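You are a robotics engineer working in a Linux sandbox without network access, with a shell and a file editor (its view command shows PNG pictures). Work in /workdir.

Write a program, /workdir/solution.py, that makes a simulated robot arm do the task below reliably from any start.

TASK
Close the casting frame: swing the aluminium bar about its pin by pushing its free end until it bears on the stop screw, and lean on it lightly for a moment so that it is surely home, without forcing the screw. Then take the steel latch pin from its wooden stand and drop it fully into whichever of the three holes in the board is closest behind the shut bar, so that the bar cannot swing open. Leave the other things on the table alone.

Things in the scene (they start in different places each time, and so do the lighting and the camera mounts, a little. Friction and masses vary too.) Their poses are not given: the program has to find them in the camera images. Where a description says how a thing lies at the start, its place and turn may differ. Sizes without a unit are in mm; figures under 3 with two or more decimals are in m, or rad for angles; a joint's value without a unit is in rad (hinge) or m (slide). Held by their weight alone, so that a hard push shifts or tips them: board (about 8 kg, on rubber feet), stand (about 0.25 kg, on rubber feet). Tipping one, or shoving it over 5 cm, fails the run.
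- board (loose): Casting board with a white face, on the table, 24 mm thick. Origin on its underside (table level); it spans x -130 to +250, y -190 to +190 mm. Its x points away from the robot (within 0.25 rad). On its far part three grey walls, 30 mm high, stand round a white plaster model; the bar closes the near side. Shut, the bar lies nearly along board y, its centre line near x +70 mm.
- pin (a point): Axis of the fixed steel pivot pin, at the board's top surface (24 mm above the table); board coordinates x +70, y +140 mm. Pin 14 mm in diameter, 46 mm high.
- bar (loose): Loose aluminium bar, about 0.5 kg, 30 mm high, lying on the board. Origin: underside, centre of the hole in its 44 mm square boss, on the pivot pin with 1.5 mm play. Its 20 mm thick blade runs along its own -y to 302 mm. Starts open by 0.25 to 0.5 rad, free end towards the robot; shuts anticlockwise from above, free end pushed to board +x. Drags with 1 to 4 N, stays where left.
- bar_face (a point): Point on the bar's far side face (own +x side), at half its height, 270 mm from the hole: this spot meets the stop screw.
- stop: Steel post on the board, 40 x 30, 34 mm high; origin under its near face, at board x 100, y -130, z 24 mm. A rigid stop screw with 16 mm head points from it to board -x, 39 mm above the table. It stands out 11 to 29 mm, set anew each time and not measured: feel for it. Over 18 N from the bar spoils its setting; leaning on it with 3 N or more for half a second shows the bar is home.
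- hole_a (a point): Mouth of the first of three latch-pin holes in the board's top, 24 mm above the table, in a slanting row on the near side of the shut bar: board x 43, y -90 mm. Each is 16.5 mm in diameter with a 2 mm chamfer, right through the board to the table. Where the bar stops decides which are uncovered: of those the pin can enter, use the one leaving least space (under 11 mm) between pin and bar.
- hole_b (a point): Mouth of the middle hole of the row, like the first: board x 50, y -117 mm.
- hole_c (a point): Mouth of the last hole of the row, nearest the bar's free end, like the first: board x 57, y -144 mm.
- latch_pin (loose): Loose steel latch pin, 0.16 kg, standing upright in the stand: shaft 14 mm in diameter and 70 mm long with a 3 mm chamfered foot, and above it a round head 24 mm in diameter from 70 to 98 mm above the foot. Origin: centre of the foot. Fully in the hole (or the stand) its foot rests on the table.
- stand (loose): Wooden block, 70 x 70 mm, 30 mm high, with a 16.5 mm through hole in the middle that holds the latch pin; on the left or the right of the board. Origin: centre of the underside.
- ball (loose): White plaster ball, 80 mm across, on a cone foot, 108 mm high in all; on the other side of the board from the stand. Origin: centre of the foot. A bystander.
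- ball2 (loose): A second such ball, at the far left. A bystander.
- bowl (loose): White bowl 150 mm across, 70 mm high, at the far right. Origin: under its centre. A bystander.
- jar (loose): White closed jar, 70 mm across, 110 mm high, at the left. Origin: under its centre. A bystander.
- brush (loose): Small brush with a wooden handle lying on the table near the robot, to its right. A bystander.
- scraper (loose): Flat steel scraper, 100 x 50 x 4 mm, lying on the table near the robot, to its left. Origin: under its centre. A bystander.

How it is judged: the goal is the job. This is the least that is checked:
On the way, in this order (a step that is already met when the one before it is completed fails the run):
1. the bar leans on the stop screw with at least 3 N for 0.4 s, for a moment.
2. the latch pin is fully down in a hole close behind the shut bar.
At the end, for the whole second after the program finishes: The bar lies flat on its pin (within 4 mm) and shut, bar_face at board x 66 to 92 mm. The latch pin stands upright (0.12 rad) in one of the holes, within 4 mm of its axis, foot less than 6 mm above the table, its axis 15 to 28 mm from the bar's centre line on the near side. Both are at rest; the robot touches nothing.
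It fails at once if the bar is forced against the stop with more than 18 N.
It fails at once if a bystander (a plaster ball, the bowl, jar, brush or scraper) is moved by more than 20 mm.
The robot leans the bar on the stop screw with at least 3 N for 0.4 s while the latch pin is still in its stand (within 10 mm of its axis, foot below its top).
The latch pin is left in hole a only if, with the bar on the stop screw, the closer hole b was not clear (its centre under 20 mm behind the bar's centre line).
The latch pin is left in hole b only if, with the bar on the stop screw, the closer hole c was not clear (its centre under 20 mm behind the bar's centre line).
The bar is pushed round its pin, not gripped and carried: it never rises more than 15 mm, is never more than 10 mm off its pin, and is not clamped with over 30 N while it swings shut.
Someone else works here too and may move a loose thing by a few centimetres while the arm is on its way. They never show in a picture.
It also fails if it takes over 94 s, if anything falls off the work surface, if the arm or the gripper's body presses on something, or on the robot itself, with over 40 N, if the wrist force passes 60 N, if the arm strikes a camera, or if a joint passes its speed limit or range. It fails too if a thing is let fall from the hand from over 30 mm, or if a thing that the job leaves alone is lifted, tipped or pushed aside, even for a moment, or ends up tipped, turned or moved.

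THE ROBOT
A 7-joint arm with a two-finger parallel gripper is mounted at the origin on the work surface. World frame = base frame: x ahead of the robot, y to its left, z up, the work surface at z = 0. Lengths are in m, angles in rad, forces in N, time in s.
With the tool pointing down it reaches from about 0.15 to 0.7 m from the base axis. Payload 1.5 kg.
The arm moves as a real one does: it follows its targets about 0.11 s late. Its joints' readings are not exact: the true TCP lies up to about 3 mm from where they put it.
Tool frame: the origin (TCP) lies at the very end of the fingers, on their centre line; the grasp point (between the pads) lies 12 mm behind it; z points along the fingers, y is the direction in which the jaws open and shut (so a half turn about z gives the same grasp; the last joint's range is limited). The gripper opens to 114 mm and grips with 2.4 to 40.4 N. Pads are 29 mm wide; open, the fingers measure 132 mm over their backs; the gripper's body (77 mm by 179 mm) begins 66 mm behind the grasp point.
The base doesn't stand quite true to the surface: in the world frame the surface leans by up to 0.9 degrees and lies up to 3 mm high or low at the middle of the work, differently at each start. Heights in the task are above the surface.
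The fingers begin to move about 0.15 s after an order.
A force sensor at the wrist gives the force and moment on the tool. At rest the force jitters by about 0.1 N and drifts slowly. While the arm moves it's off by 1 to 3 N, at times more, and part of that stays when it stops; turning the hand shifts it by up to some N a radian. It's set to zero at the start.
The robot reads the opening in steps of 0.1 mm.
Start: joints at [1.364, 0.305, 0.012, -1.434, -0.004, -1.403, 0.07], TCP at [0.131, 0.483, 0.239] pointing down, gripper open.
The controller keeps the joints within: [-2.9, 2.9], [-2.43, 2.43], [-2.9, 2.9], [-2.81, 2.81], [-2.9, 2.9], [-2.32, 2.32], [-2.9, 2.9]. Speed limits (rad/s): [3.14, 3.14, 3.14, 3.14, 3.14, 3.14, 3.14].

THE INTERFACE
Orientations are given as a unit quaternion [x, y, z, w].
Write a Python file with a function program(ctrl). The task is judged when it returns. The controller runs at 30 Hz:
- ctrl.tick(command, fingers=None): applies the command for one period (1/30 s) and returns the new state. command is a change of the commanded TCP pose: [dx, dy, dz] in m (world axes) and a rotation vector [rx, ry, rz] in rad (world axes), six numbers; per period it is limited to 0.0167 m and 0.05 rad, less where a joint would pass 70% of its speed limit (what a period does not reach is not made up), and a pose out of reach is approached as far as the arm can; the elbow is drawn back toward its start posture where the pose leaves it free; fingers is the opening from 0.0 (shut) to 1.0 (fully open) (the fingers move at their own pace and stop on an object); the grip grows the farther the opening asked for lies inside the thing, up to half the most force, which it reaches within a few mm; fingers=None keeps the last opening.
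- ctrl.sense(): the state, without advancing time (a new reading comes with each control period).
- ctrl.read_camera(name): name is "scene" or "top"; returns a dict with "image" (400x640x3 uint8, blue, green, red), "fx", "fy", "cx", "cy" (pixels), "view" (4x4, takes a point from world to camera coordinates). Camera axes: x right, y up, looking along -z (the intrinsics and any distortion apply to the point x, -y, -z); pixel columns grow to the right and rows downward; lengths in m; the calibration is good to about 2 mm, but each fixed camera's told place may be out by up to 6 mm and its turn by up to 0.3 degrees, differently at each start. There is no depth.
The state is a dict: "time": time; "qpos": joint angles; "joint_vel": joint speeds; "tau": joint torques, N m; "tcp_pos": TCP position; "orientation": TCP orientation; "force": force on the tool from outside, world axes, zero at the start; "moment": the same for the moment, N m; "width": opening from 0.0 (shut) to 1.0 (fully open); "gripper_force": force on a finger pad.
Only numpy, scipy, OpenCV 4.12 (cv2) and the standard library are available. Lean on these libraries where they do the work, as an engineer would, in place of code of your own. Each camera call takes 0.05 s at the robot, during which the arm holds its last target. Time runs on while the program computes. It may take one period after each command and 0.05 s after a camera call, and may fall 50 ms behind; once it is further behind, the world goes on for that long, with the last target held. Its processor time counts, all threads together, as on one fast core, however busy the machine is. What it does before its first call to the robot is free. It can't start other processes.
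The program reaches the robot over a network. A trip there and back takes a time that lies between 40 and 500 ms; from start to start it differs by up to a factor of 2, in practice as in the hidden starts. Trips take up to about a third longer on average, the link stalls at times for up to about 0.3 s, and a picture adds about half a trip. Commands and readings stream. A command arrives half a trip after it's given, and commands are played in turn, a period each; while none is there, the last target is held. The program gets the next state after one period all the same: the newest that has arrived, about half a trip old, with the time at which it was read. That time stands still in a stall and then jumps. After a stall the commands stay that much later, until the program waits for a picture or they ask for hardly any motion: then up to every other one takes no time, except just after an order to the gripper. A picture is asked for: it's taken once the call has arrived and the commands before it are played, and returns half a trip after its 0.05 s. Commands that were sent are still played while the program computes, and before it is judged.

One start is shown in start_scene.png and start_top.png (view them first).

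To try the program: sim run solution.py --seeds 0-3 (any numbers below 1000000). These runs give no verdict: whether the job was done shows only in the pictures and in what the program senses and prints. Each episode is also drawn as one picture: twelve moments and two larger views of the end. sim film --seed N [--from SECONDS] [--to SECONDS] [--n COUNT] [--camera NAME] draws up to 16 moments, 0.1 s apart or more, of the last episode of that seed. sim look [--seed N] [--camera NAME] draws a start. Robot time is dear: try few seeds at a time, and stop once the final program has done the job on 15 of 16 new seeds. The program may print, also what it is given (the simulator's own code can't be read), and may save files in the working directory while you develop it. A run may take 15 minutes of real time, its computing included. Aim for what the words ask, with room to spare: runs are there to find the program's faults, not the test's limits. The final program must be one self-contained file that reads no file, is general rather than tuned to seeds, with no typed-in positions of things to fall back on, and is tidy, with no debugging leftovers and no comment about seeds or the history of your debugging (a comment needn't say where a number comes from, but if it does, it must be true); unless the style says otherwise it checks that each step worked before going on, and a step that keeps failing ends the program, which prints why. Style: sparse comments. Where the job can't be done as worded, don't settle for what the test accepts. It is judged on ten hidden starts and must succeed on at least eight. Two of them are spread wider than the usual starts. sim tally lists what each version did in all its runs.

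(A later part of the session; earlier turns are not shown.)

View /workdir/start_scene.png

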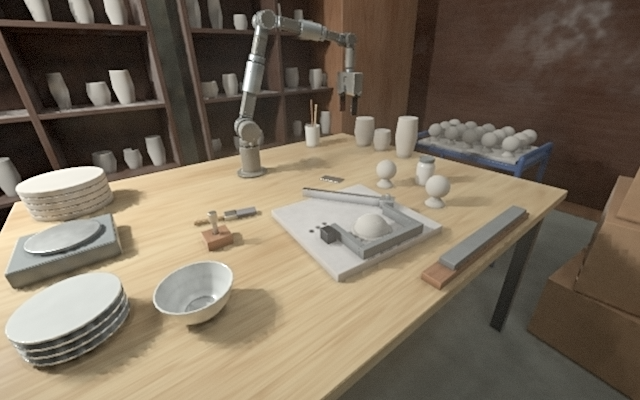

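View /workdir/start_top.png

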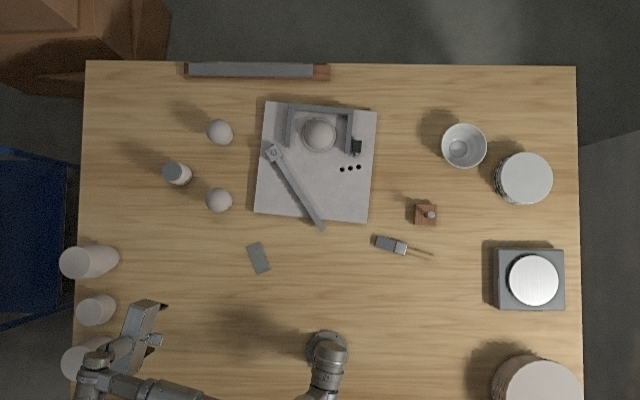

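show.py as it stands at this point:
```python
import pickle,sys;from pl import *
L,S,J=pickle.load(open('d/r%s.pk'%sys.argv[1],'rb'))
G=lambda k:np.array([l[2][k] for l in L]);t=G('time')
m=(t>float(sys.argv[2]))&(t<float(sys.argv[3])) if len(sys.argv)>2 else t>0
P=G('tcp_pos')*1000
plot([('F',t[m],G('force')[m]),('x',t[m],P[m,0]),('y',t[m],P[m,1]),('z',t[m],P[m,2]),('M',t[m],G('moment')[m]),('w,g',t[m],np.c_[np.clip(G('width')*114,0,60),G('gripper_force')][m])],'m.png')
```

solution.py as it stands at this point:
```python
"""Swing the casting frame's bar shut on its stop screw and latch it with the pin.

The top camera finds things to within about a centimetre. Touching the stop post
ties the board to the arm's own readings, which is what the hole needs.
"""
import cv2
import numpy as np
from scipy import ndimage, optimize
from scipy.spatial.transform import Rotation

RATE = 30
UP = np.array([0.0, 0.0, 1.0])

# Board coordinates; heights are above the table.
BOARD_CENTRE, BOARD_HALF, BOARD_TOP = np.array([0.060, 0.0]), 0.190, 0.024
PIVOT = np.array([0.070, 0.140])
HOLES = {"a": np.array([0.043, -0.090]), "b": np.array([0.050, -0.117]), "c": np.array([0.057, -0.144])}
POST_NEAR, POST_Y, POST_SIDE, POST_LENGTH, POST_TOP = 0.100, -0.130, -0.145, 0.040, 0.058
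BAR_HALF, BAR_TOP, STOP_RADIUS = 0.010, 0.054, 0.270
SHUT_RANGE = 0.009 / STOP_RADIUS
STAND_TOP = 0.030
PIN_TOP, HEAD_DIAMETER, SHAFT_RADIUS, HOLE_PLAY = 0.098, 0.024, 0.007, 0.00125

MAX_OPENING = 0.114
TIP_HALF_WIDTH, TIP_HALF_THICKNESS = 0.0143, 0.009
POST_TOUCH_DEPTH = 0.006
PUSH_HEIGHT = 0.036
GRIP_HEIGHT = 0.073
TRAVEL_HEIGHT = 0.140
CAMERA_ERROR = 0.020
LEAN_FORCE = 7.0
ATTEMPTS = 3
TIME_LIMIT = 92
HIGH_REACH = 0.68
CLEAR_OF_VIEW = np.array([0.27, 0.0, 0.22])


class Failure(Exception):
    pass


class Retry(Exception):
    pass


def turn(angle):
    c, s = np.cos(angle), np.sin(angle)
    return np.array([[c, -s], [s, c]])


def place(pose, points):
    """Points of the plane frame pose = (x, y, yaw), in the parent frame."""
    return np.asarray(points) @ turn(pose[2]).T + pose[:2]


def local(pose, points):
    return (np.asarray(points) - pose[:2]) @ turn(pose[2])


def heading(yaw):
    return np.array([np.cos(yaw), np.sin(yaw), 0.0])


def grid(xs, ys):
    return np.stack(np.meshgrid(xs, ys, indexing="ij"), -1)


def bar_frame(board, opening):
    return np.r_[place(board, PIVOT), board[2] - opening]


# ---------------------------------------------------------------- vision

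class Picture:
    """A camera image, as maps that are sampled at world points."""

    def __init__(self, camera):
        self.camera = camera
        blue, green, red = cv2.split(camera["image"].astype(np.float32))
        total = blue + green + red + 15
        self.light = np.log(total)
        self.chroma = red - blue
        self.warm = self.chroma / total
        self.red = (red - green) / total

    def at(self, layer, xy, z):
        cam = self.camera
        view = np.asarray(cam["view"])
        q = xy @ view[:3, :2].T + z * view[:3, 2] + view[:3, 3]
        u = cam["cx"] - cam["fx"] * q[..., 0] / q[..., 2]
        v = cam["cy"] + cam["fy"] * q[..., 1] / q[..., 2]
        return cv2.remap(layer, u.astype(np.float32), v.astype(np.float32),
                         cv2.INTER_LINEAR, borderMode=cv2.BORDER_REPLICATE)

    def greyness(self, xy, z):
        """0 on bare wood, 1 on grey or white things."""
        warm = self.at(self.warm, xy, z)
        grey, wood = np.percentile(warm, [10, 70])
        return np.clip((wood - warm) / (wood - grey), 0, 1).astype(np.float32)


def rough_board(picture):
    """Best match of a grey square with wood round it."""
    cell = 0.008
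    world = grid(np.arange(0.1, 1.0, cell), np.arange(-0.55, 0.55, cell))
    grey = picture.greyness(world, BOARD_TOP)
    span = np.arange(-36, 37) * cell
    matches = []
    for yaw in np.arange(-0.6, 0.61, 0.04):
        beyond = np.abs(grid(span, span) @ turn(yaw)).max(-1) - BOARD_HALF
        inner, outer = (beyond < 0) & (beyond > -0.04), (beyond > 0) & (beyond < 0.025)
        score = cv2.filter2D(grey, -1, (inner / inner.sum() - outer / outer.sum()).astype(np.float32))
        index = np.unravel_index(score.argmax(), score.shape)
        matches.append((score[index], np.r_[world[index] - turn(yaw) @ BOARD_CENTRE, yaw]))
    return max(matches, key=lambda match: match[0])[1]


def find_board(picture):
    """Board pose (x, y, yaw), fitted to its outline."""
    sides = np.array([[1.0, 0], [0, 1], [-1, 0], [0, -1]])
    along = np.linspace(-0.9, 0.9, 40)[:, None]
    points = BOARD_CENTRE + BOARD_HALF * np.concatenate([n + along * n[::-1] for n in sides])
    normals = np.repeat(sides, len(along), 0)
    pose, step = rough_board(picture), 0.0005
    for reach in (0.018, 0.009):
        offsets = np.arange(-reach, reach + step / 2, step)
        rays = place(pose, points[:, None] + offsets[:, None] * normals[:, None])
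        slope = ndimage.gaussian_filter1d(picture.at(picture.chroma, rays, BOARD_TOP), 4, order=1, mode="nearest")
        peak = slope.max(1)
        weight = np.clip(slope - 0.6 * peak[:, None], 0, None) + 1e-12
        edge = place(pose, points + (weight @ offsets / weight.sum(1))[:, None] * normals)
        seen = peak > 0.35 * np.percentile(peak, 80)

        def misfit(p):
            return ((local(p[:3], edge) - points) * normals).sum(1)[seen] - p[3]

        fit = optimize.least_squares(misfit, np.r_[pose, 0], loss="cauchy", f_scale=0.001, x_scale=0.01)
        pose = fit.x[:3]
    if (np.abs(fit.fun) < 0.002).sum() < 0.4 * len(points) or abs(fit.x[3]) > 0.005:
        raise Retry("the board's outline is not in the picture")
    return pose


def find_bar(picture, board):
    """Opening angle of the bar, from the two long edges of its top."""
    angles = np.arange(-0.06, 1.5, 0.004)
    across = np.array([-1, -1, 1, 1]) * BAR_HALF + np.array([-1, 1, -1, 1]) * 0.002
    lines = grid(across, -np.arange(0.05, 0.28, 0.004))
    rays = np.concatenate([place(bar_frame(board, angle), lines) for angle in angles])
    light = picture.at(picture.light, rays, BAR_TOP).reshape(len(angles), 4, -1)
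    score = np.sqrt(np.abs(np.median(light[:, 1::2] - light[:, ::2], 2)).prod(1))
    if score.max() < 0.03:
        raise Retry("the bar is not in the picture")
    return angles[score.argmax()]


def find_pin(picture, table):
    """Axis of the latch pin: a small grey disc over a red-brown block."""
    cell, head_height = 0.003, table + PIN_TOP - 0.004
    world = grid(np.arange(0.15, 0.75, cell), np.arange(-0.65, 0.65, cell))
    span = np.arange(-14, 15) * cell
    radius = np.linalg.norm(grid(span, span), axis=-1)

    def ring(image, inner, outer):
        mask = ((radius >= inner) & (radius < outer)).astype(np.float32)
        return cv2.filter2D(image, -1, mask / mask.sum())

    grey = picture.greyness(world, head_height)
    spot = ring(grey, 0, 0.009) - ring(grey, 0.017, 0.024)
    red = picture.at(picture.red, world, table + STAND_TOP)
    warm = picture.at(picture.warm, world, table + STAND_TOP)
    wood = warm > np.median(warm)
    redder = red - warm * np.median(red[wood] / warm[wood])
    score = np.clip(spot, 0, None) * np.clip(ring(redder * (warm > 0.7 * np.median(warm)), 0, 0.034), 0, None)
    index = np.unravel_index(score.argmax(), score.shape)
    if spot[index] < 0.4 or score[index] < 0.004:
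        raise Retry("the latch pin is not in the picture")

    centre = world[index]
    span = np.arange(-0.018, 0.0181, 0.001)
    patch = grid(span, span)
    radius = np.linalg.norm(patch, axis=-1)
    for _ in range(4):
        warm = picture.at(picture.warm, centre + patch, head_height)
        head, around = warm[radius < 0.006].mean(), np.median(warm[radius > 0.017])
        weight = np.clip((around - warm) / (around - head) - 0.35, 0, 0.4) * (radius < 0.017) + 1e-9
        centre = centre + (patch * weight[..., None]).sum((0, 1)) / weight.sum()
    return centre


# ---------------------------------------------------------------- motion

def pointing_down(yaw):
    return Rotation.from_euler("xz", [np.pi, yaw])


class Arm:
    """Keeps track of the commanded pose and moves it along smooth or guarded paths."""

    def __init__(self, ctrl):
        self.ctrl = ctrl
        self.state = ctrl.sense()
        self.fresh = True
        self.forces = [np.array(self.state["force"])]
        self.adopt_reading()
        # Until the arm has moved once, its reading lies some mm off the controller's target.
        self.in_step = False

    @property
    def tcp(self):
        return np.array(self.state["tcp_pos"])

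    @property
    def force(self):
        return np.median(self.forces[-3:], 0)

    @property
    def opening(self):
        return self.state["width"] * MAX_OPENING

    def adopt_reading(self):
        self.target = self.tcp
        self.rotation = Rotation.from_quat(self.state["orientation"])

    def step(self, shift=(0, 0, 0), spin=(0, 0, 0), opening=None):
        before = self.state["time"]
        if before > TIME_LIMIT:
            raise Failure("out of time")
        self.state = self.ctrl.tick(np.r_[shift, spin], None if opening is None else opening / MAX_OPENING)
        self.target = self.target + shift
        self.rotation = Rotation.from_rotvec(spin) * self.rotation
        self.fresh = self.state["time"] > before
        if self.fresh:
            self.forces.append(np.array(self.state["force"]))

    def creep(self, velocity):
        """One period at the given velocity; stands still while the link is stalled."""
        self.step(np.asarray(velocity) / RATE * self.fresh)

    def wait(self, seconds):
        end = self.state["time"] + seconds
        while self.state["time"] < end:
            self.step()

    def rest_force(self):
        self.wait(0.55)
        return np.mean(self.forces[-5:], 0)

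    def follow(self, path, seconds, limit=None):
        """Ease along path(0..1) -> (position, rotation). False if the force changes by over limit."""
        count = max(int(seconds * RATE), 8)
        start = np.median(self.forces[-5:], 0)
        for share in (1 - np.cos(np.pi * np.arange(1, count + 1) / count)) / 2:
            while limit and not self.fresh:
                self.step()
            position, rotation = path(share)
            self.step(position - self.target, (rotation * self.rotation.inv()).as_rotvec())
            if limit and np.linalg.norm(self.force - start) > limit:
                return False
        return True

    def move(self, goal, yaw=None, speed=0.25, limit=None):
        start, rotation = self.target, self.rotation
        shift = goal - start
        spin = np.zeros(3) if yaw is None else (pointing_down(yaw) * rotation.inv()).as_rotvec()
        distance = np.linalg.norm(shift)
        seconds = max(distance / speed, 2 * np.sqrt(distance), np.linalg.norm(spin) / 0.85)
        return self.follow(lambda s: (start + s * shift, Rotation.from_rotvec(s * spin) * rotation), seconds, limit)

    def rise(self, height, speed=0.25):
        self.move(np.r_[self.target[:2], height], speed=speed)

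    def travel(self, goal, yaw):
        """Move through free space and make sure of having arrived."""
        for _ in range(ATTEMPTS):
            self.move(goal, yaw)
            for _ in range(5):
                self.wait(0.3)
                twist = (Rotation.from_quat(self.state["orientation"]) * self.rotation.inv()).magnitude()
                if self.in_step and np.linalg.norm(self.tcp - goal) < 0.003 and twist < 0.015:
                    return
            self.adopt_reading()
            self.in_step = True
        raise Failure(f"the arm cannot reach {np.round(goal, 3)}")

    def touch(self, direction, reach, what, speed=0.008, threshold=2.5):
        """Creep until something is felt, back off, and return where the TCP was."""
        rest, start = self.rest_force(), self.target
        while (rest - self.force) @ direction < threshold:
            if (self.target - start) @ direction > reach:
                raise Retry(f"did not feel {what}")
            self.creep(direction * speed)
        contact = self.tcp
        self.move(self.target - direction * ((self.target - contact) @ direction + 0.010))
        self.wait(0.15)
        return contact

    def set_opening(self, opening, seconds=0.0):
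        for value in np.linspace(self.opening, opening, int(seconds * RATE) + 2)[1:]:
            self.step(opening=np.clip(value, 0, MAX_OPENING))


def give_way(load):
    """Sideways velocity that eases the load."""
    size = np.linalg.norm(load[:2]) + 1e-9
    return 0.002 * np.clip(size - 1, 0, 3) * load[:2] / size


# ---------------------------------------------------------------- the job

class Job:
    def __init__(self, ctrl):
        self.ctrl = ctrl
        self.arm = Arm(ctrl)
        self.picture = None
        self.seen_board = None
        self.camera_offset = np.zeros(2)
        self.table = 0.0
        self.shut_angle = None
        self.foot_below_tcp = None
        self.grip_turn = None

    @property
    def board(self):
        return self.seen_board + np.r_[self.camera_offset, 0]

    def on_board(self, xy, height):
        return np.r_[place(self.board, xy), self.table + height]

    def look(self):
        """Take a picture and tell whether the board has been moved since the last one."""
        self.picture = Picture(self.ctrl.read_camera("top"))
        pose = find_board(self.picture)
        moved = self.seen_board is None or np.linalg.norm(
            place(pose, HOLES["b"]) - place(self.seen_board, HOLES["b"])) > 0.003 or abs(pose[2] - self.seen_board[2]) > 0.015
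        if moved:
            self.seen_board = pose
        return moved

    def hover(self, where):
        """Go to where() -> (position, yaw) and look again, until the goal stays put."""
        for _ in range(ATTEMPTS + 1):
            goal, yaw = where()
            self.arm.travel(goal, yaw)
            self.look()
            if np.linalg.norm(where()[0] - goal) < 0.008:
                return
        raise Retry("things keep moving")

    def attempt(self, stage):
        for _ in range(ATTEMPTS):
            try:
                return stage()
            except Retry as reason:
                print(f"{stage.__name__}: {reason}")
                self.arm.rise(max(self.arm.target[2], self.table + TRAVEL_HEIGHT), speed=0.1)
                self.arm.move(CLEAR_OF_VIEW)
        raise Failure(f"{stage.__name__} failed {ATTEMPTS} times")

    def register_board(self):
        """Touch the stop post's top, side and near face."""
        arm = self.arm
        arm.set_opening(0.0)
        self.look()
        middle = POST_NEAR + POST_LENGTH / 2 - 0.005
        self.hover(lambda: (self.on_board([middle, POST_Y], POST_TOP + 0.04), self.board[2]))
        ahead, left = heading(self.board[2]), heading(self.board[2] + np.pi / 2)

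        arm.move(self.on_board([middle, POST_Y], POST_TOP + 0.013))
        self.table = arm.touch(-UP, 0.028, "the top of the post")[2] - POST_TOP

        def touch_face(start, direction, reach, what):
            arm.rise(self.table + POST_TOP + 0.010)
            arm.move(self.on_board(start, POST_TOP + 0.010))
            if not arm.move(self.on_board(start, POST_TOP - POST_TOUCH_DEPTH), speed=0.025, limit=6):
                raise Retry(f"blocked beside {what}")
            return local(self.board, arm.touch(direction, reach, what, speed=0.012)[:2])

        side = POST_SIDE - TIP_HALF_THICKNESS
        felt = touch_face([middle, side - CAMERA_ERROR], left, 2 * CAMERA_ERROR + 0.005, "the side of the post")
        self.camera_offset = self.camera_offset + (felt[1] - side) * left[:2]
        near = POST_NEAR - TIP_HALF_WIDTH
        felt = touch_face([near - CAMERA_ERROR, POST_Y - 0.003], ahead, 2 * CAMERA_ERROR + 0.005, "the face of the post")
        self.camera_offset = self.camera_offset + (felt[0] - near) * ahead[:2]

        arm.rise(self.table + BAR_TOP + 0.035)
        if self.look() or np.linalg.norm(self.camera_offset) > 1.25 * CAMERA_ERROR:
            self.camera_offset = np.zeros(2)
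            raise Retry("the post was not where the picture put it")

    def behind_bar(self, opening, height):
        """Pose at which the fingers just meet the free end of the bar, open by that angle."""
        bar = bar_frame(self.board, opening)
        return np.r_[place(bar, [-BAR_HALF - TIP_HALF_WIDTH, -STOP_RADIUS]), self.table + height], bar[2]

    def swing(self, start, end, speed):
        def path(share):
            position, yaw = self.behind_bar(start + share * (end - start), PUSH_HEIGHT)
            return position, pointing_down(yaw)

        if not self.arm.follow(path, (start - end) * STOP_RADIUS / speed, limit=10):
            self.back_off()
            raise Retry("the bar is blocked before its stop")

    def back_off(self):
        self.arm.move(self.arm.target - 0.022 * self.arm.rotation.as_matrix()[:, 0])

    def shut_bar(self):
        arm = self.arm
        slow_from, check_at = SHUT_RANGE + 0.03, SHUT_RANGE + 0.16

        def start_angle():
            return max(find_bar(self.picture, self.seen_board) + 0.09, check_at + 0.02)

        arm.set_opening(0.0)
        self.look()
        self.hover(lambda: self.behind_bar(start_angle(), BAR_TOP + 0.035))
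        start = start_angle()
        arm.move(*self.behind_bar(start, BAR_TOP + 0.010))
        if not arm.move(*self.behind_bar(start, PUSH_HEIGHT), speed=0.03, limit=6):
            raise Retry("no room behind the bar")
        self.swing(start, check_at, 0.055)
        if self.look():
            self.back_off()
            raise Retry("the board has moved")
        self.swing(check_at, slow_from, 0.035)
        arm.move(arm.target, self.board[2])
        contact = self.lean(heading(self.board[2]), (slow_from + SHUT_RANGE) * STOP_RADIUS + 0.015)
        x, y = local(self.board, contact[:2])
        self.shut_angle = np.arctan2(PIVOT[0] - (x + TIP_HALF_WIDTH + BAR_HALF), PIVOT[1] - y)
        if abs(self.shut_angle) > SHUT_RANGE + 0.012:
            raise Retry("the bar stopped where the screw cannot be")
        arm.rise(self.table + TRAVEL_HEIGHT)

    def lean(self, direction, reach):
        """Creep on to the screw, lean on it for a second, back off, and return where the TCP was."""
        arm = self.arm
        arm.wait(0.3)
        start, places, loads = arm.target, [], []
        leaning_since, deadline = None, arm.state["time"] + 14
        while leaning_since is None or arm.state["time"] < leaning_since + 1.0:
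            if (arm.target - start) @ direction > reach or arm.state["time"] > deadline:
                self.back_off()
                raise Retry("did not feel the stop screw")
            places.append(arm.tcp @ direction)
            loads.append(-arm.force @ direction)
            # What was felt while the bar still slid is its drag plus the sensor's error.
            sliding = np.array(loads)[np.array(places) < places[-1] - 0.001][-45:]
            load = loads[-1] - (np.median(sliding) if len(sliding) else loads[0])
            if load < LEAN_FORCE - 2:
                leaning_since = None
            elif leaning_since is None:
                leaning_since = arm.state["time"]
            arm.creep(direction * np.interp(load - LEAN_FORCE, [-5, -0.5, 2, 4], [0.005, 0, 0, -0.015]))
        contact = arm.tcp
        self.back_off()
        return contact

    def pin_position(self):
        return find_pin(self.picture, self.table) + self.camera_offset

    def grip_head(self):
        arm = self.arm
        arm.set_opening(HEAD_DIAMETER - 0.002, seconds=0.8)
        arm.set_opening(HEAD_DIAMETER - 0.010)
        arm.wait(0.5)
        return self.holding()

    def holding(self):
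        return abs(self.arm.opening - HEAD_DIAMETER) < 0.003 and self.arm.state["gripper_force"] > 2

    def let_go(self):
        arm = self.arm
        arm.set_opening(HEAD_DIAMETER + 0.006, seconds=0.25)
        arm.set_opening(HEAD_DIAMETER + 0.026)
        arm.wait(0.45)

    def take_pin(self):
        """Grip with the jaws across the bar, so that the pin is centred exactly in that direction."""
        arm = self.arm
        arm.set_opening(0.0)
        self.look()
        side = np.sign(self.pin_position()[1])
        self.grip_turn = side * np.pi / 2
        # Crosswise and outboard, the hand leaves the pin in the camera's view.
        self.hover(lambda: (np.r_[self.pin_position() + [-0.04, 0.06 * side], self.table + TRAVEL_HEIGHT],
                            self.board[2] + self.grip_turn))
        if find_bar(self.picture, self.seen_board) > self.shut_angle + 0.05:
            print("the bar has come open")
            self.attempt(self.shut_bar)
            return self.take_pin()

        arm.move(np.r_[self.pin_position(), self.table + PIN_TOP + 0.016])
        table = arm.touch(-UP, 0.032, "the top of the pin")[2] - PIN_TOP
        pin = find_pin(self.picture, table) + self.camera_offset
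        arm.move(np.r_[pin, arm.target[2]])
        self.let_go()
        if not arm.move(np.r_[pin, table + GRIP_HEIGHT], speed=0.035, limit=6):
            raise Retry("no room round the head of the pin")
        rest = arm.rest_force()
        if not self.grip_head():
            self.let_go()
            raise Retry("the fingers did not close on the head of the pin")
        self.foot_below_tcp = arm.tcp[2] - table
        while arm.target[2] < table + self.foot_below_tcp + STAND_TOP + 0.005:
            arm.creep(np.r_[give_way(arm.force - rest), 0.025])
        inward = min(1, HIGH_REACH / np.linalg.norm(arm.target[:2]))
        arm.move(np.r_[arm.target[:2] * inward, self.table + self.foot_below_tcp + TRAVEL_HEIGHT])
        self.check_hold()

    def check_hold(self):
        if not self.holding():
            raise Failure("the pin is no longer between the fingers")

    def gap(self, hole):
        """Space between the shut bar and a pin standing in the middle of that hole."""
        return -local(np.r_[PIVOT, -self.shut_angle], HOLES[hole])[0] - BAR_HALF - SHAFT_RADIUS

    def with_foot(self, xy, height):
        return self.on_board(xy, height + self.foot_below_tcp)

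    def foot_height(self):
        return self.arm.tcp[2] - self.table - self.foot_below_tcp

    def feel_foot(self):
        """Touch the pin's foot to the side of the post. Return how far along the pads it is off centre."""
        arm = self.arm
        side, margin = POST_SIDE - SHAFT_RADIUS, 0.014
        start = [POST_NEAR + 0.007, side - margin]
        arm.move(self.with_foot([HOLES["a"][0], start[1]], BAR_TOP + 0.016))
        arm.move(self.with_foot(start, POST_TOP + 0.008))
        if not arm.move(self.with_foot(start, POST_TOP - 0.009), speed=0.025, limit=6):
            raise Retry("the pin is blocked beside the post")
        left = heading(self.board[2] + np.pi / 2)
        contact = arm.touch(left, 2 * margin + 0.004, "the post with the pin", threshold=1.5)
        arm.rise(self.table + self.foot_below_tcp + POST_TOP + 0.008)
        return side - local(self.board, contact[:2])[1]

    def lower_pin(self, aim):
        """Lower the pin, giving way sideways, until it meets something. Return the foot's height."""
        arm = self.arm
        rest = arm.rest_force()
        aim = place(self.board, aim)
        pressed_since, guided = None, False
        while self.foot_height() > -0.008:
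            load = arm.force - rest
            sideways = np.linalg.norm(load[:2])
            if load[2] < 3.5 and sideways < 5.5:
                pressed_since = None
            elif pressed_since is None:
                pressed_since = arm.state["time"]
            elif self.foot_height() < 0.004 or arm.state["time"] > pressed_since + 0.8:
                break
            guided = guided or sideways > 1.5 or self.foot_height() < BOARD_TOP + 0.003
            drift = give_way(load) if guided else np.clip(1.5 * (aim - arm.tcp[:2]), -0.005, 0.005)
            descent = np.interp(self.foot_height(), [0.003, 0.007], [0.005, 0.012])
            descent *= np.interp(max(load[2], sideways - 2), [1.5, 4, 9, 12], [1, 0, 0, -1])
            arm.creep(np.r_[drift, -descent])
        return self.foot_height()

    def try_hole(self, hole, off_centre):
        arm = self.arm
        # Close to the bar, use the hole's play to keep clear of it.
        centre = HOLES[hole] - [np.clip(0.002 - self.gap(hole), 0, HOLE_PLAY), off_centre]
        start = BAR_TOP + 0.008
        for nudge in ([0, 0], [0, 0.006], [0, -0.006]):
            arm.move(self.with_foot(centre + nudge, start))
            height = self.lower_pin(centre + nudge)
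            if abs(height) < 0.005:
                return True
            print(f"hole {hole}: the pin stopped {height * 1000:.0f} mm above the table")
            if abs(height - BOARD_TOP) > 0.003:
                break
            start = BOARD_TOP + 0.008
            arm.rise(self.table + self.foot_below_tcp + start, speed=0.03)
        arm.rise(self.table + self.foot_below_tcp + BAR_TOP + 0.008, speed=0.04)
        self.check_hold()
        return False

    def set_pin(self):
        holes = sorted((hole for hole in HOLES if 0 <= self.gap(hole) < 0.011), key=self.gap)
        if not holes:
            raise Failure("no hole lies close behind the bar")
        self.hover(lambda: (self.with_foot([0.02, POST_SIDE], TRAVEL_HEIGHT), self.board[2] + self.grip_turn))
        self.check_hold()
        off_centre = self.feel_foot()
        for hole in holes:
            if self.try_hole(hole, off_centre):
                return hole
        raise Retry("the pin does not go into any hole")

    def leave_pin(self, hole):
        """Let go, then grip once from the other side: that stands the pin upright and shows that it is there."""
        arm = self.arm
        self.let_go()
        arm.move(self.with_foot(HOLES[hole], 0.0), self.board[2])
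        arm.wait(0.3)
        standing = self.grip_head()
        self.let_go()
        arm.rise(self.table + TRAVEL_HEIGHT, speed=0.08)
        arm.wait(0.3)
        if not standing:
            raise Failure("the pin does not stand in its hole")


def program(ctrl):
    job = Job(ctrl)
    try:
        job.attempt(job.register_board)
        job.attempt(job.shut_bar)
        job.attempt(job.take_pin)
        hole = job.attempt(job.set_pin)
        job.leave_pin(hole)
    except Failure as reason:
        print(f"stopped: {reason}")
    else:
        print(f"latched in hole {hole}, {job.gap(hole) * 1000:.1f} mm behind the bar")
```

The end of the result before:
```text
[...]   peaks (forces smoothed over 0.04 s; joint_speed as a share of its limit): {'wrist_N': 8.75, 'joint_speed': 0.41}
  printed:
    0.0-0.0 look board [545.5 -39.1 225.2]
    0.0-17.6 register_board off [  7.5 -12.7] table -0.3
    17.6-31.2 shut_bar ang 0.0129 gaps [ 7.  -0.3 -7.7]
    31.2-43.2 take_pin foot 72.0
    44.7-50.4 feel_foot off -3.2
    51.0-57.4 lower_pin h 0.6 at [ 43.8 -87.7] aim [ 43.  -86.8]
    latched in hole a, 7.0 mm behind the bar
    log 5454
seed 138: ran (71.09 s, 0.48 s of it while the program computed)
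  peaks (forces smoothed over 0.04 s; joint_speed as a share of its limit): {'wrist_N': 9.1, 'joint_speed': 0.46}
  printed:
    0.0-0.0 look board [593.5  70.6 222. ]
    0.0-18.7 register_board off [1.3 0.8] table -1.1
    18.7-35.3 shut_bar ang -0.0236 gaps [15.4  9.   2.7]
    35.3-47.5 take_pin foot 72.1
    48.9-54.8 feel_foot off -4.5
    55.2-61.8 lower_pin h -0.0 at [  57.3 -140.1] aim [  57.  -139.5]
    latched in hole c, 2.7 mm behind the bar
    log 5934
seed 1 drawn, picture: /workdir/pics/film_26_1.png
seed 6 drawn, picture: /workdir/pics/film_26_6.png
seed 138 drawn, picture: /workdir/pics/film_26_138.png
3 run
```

```bash
cd /workdir; python3 show.py 5934 42 68; cat > t9.py <<'E'
import pickle,sys,cv2,numpy as np
from solution import *
np.set_printoptions(precision=2,suppress=True,linewidth=150)
for k,a,b in ((5934,52.3,54.5),(5272,52.6,54.8)):
    L,S,J=pickle.load(open('d/r%s.pk'%k,'rb'))
    B=J['seen_board']+np.r_[J['camera_offset'],0];print(k)
    for c,f,s in L[::2]:
        if a<s['time']<b:print('%.2f'%s['time'],c[:3]*1000,local(B,s['tcp_pos'][:2])*1000,s['force'][:2]@turn(B[2]),s['moment'][:2]@turn(B[2]),(Rotation.from_quat(s['orientation'])*pointing_down(B[2]+J['grip_turn']).inv()).as_rotvec()*1000)
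E
python3 t9.py
```

View /workdir/m.png

```text
5934
52.33 [-0.06  0.26  0.  ] [ 107.23 -159.72] [-1.03 -1.2 ] [-0.02  0.  ] [0.2  0.93 0.03]
52.40 [-0.06  0.26  0.  ] [ 107.2  -159.24] [-0.72 -0.7 ] [-0.   -0.01] [ 0.12  0.39 -0.07]
52.46 [-0.06  0.26  0.  ] [ 107.16 -158.74] [-0.59 -1.03] [-0.01 -0.02] [ 0.1   0.15 -0.04]
52.53 [-0.06  0.26  0.  ] [ 107.11 -158.17] [-0.82 -0.87] [ 0.   -0.01] [ 0.   -0.11 -0.07]
52.59 [-0.06  0.26  0.  ] [ 107.08 -157.71] [-0.81 -0.99] [-0.02 -0.01] [-0.02 -0.19 -0.04]
52.67 [-0.06  0.26  0.  ] [ 107.07 -157.07] [-0.65 -1.02] [ 0.01 -0.01] [ 0.01 -0.22 -0.02]
52.73 [-0.06  0.26  0.  ] [ 107.03 -156.53] [-0.74 -0.51] [-0.01 -0.01] [ 0.04 -0.16 -0.05]
52.80 [-0.06  0.26  0.  ] [ 107.03 -155.96] [-0.5  -1.03] [ 0.01 -0.01] [ 0.01 -0.19 -0.02]
52.86 [-0.06  0.26  0.  ] [ 107.01 -155.54] [-0.26 -1.28] [-0.01 -0.01] [-0.01 -0.12 -0.04]
52.93 [-0.06  0.26  0.  ] [ 107.01 -154.93] [-0.41 -0.76] [-0.03 -0.02] [-0.03 -0.15 -0.03]
52.99 [-0.06  0.26  0.  ] [ 106.98 -154.45] [-0.56 -0.99] [ 0.01 -0.03] [-0.03 -0.07 -0.04]
53.07 [-0.06  0.26  0.  ] [ 106.97 -153.87] [-0.93 -0.56] [ 0.02 -0.02] [ 0.02 -0.01 -0.07]
53.13 [-0.06  0.26  0.  ] [ 107.   -153.33] [-0.81 -1.06] [-0.   -0.02] [-0.02 -0.16 -0.03]
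53.20 [-0.06  0.26  0.  ] [ 106.98 -152.79] [-0.65 -0.78] [-0.01 -0.02] [-0.06 -0.08 -0.05]
53.27 [-0.06  0.26  0.  ] [ 106.98 -152.44] [-0.78 -1.11] [-0.06 -0.01] [-0.44 -0.16 -0.13]
53.33 [-0.06  0.26  0.  ] [ 106.97 -152.13] [-0.7  -1.26] [-0.09  0.01] [-0.75 -0.32 -0.32]
53.39 [-0.06  0.26  0.  ] [ 106.97 -151.91] [-0.96 -1.28] [-0.15 -0.01] [-1.01 -0.56 -0.51]
53.47 [-0.06  0.26  0.  ] [ 106.93 -151.54] [-0.72 -1.11] [-0.17 -0.  ] [-1.37 -0.68 -0.73]
53.53 [-0.06  0.26  0.  ] [ 106.92 -151.15] [-0.74 -1.46] [-0.2   0.01] [-1.48 -0.77 -0.86]
53.60 [-0.06  0.26  0.  ] [ 106.9  -150.75] [-0.71 -1.49] [-0.26  0.01] [-1.58 -0.85 -0.92]
53.67 [-0.06  0.26  0.  ] [ 106.88 -150.25] [-1.07 -1.5 ] [-0.31  0.01] [-1.68 -0.81  0.14]
53.73 [-0.06  0.26  0.  ] [ 106.85 -149.87] [-0.9  -1.64] [-0.35 -0.02] [-1.84 -0.79  3.  ]
53.79 [-0.06  0.26  0.  ] [ 106.84 -149.78] [-0.73 -1.73] [-0.35 -0.06] [-3.39 -0.98  3.77]
53.86 [-0.06  0.26  0.  ] [ 106.8  -149.59] [-0.78 -1.67] [-0.34 -0.06] [-4.78 -1.04  2.95]
53.93 [-0.06  0.26  0.  ] [ 106.55 -149.04] [-1.   -2.02] [-0.35  0.  ] [-5.24 -0.3   2.08]
54.00 [-0.06  0.26  0.  ] [ 106.45 -148.25] [-1.2  -2.36] [-0.39  0.05] [-4.6   0.09  1.4 ]
54.07 [-0.06  0.26  0.  ] [ 106.5  -147.52] [-1.06 -2.66] [-0.44  0.04] [-3.95  0.07  0.88]
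54.12 [ 0.31 -1.36  0.  ] [ 106.53 -147.07] [-1.27 -2.57] [-0.48  0.06] [-3.6  -0.04  0.32]
54.20 [ 0.54 -2.4   0.  ] [ 106.57 -146.42] [-0.91 -2.08] [-0.49  0.07] [-2.87  0.06  0.23]
54.27 [ 0.46 -2.03  0.  ] [ 106.59 -146.51] [-0.83 -1.93] [-0.48 -0.03] [-2.14 -0.03  0.79]
54.33 [ 0.11 -0.48  0.  ] [ 106.27 -147.49] [-0.82 -1.89] [-0.3   0.04] [2.01 0.44 2.26]
54.40 [0 0 0] [ 106.8  -149.67] [-1.25 -0.89] [-0.03 -0.  ] [ 6.96 -1.28  2.19]
54.47 [0 0 0] [ 107.28 -153.03] [-0.92 -1.21] [-0.08 -0.01] [ 4.75 -3.2   1.77]
5272
52.66 [0.02 0.27 0.  ] [ 106.74 -160.58] [-0.6  -1.11] [-0.09 -0.01] [1.16 2.99 0.24]
52.72 [0.02 0.27 0.  ] [ 106.73 -160.07] [-0.02 -1.12] [-0.08 -0.  ] [1.28 3.26 0.29]
52.79 [0.02 0.27 0.  ] [ 106.67 -159.5 ] [-0.12 -1.14] [-0.08 -0.03] [1.37 3.6  0.21]
52.86 [0.02 0.27 0.  ] [ 106.65 -158.99] [-0.48 -0.95] [-0.06 -0.01] [1.25 3.33 0.17]
52.92 [0.02 0.27 0.  ] [ 106.76 -158.47] [-0.22 -1.13] [-0.08 -0.  ] [0.98 2.49 0.09]
52.99 [0.02 0.27 0.  ] [ 106.85 -157.98] [-0.06 -0.96] [-0.07 -0.01] [0.69 1.66 0.09]
53.06 [0.02 0.27 0.  ] [ 106.9  -157.46] [ 0.13 -1.24] [-0.07 -0.02] [0.5  1.05 0.06]
53.12 [0.02 0.27 0.  ] [ 106.93 -156.95] [ 0.01 -0.93] [-0.1  -0.02] [0.28 0.58 0.08]
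53.19 [0.02 0.27 0.  ] [ 106.96 -156.42] [ 0.21 -1.4 ] [-0.08 -0.02] [0.18 0.28 0.06]
53.26 [0.02 0.27 0.  ] [ 106.98 -155.82] [ 0.22 -1.01] [-0.07 -0.03] [0.19 0.1  0.1 ]
53.32 [0.02 0.27 0.  ] [ 106.96 -155.43] [-0.18 -1.26] [-0.08 -0.02] [0.1  0.06 0.05]
53.38 [0.02 0.27 0.  ] [ 106.96 -154.91] [ 0.16 -1.09] [-0.08 -0.01] [ 0.09 -0.01  0.05]
53.46 [0.02 0.27 0.  ] [ 106.98 -154.33] [-0.01 -1.11] [-0.07 -0.02] [ 0.02 -0.13 -0.  ]
53.52 [0.02 0.27 0.  ] [ 106.99 -153.81] [-0.04 -0.99] [-0.08  0.  ] [ 0.08 -0.14  0.06]
53.59 [0.02 0.27 0.  ] [ 106.96 -153.22] [-0.36 -1.27] [-0.06 -0.01] [ 0.1  -0.08  0.09]
53.65 [0.02 0.27 0.  ] [ 106.95 -152.87] [-0.25 -1.18] [-0.1  -0.01] [-0.15 -0.03 -0.02]
53.73 [0.02 0.27 0.  ] [ 106.93 -152.55] [-0.16 -1.64] [-0.14 -0.01] [-0.61 -0.07 -0.16]
53.79 [0.02 0.27 0.  ] [ 106.93 -152.21] [-0.21 -2.03] [-0.18  0.  ] [-0.87 -0.19 -0.33]
53.86 [0.02 0.27 0.  ] [ 106.91 -151.79] [-0.15 -2.  ] [-0.21 -0.02] [-1.04 -0.1  -0.4 ]
53.92 [0.02 0.27 0.  ] [ 106.9  -151.45] [-0.31 -1.97] [-0.24  0.  ] [-1.3  -0.26 -0.56]
53.99 [0.02 0.27 0.  ] [ 106.87 -151.04] [ 0.18 -2.19] [-0.29  0.  ] [-1.39 -0.18 -0.71]
54.06 [0.02 0.27 0.  ] [ 106.87 -150.6 ] [-0.38 -2.01] [-0.32  0.01] [-1.51 -0.26 -0.72]
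54.12 [0.02 0.27 0.  ] [ 106.83 -150.28] [ 0.03 -2.13] [-0.35  0.02] [-1.74 -0.16 -0.8 ]
54.19 [0.02 0.27 0.  ] [ 106.82 -149.85] [-0.3  -2.21] [-0.38  0.04] [-2.33 -0.12 -0.68]
54.26 [0.02 0.27 0.  ] [ 106.84 -149.8 ] [-0.27 -2.24] [-0.37  0.03] [-4.08  0.12 -0.08]
54.32 [0.02 0.27 0.  ] [ 106.84 -149.74] [-0.29 -2.1 ] [-0.37  0.02] [-5.47  0.31  0.27]
54.39 [0.02 0.27 0.  ] [ 106.8  -148.88] [-0.11 -2.22] [-0.42  0.05] [-4.67  0.35  0.11]
54.45 [-0.03 -0.5   0.  ] [ 106.78 -148.06] [-0.03 -2.56] [-0.44  0.05] [-3.81  0.39  0.03]
54.52 [-0.13 -2.11  0.  ] [ 106.76 -147.34] [-0.25 -2.63] [-0.5   0.04] [-3.31  0.48  0.03]
54.59 [-0.15 -2.49  0.  ] [ 106.74 -146.97] [-0.35 -2.67] [-0.49  0.05] [-2.39  0.46 -0.07]
54.66 [-0.08 -1.41  0.  ] [ 106.67 -147.63] [-0.97 -2.33] [-0.38  0.01] [-0.36 -0.47  1.67]
54.73 [0 0 0] [ 106.8  -148.81] [-0.39 -0.89] [-0.06 -0.03] [ 7.09 -3.51  0.32]
54.79 [0 0 0] [ 106.62 -152.85] [-0.15 -1.52] [-0.08 -0.  ] [ 5.24 -3.79  0.04]
```

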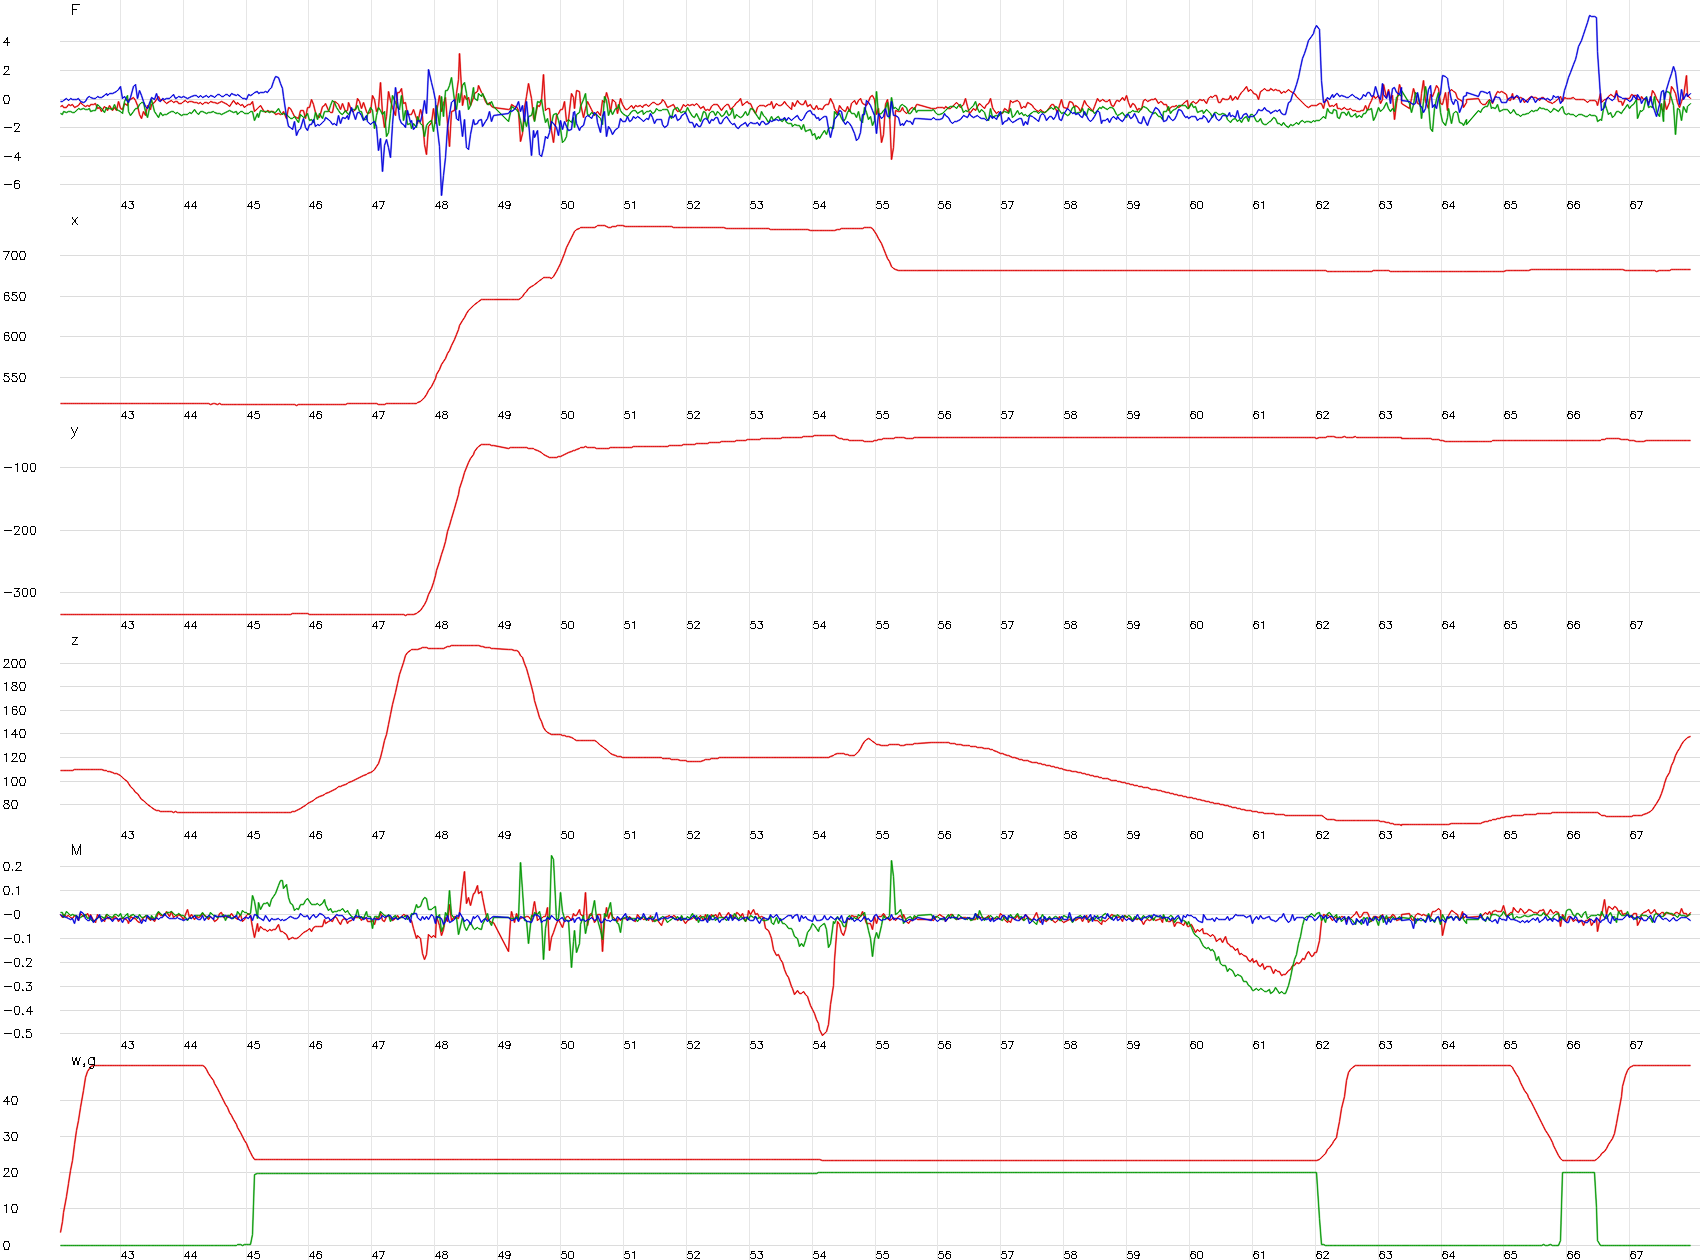

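```bash
cd /workdir; python3 - <<'E'
s=open('solution.py').read()
def R(a,b):
    global s
    assert s.count(a)==1,a
    s=s.replace(a,b)
R('''        self.forces = [np.array(self.state["force"])]''','''        self.wrenches = [np.r_[self.state["force"], self.state["moment"]]]''')
R('''    def force(self):
        return np.median(self.forces[-3:], 0)
''','''    def wrench(self):
        return np.median(self.wrenches[-3:], 0)

    @property
    def force(self):
        return self.wrench[:3]
''')
R('''self.forces.append(np.array(self.state["force"]))''','''self.wrenches.append(np.r_[self.state["force"], self.state["moment"]])''')
R('''    def rest_force(self):
        self.wait(0.55)
        return np.mean(self.forces[-5:], 0)''','''    def rest_wrench(self):
        self.wait(0.55)
        return np.mean(self.wrenches[-5:], 0)''')
R("np.median(self.forces[-5:], 0)","np.median(self.wrenches[-5:], 0)[:3]")
R('''speed=0.008, threshold=2.5):
        """Creep until something is felt, back off, and return where the TCP was."""
        rest, start = self.rest_force(), self.target
        while (rest - self.force) @ direction < threshold:''','''speed=0.008, delicate=False):
        """Creep until something is felt, back off, and return where the TCP was.

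        A delicate, sideways touch goes by the moment, which is less noisy than the force.
        """
        axis, threshold = (np.r_[0, 0, 0, np.cross(UP, direction)], 0.11) if delicate else (np.r_[-direction, 0, 0, 0], 2.5)
        rest, start = self.rest_wrench(), self.target
        while (self.wrench - rest) @ axis < threshold:''')
s=s.replace("arm.rest_force()","arm.rest_wrench()[:3]")
R('''        contact = arm.touch(left, 2 * margin + 0.004, "the post with the pin", threshold=1.5)
        arm.rise(self.table + self.foot_below_tcp + POST_TOP + 0.008)
        return side - local(self.board, contact[:2])[1]''','''        contact = arm.touch(left, 2 * margin + 0.004, "the post with the pin", delicate=True)
        arm.rise(self.table + self.foot_below_tcp + POST_TOP + 0.010)
        return side + PIN_GIVE - local(self.board, contact[:2])[1]''')
R("POST_TOUCH_DEPTH = 0.006\n","POST_TOUCH_DEPTH = 0.006\nPIN_GIVE = 0.001  # how far the held pin's foot yields before a delicate touch shows\n")
R("self.with_foot(start, POST_TOP + 0.008)","self.with_foot(start, POST_TOP + 0.010)")
R("start = BAR_TOP + 0.008","start = BAR_TOP + 0.010")
R("self.foot_below_tcp + BAR_TOP + 0.008","self.foot_below_tcp + BAR_TOP + 0.010")
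R('''        # Crosswise and outboard, the hand leaves the pin in the camera's view.
        self.hover(lambda: (np.r_[self.pin_position() + [-0.04, 0.06 * side], self.table + TRAVEL_HEIGHT],
                            self.board[2] + self.grip_turn))
''','''
        def lookout():
            # Crosswise and outboard, the hand leaves the pin in the camera's view.
            aside = self.pin_position() + [-0.03, 0.06 * side]
            return np.r_[aside, self.table + TRAVEL_HEIGHT], self.board[2] + self.grip_turn

        self.hover(lookout)
''')
R('''        pin = find_pin(self.picture, table) + self.camera_offset
        arm.move(np.r_[pin, arm.target[2]])
        self.let_go()
''','''        arm.set_opening(CLEAR_OPENING)
        self.hover(lookout)
        pin = find_pin(self.picture, table) + self.camera_offset
        arm.move(np.r_[pin, table + PIN_TOP + 0.012])
        arm.wait(0.2)
''')
R("arm.set_opening(HEAD_DIAMETER + 0.026)","arm.set_opening(CLEAR_OPENING)")
R("MAX_OPENING = 0.114","MAX_OPENING, CLEAR_OPENING = 0.114, 0.050")
R('''        self.let_go()
        arm.move(self.with_foot(HOLES[hole], 0.0), self.board[2])''','''        arm.rise(arm.tcp[2] + 0.002)
        self.let_go()
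        arm.move(self.with_foot(HOLES[hole], 0.006), self.board[2])''')
open('solution.py','w').write(s)
E
cat solution.py wrap.txt > dev.py; sim run dev.py --seeds 9,10,111,153
```

```text
seed 9: ran (71.98 s, 0.78 s of it while the program computed)
  peaks (forces smoothed over 0.04 s; joint_speed as a share of its limit): {'wrist_N': 8.62, 'joint_speed': 0.43}
  printed:
    0.0-0.0 look board [533.4 -87.5 137.3]
    0.0-17.7 register_board off [-4.9 -4.6] table 0.8
    17.7-33.5 shut_bar ang -0.0135 gaps [13.1  6.5 -0.2]
    33.5-47.8 take_pin foot 72.5
    50.3-55.2 feel_foot off 4.1
    55.7-62.6 lower_pin h 0.2 at [  50.1 -121.4] aim [  50.  -121.1]
    latched in hole b, 6.5 mm behind the bar
    log 5334
seed 10: ran (72.24 s, 0.84 s of it while the program computed)
  peaks (forces smoothed over 0.04 s; joint_speed as a share of its limit): {'wrist_N': 9.65, 'joint_speed': 0.57}
  printed:
    0.0-0.0 look board [ 557.7   18.2 -179.2]
    0.0-19.1 register_board off [ 4.3 -3.6] table 1.0
    19.1-33.8 shut_bar ang -0.0005 gaps [10.1  3.1 -3.9]
    33.8-47.3 take_pin foot 72.6
    49.9-55.6 feel_foot off 3.0
    56.1-62.9 lower_pin h 0.3 at [  51.7 -119.6] aim [  50. -120.]
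    latched in hole b, 3.1 mm behind the bar
    log 5576
seed 111: ran (73.6 s, 0.79 s of it while the program computed)
  peaks (forces smoothed over 0.04 s; joint_speed as a share of its limit): {'wrist_N': 8.81, 'joint_speed': 0.41}
  printed:
    0.0-0.0 look board [ 522.9 -138.9   75.6]
    0.0-19.2 register_board off [3.5 6.7] table 5.6
    19.2-35.1 shut_bar ang -0.0169 gaps [13.9  7.3  0.8]
    35.1-49.2 take_pin foot 72.6
    51.7-57.0 feel_foot off 3.3
    57.4-64.1 lower_pin h -0.3 at [  56.7 -147.5] aim [  55.8 -147.3]
    latched in hole c, 0.8 mm behind the bar
    log 5228
seed 153: ran (69.09 s, 1.04 s of it while the program computed)
  peaks (forces smoothed over 0.04 s; joint_speed as a share of its limit): {'wrist_N': 9.22, 'joint_speed': 0.39}
  printed:
    0.0-0.0 look board [526.3 -80.6 176.1]
    0.0-18.1 register_board off [-0.6 -8.9] table -1.3
    18.1-31.6 shut_bar ang 0.0079 gaps [ 8.2  1.  -6.3]
    31.6-45.4 take_pin foot 72.5
    46.8-52.2 feel_foot off 2.0
    52.8-59.6 lower_pin h -0.2 at [  49.1 -119.4] aim [  49. -119.]
    latched in hole b, 1.0 mm behind the bar
    log 5263
seed 9 drawn, picture: /workdir/pics/film_30_9.png
seed 10 drawn, picture: /workdir/pics/film_30_10.png
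seed 111 drawn, picture: /workdir/pics/film_30_111.png
seed 153 drawn, picture: /workdir/pics/film_30_153.png
4 run
```

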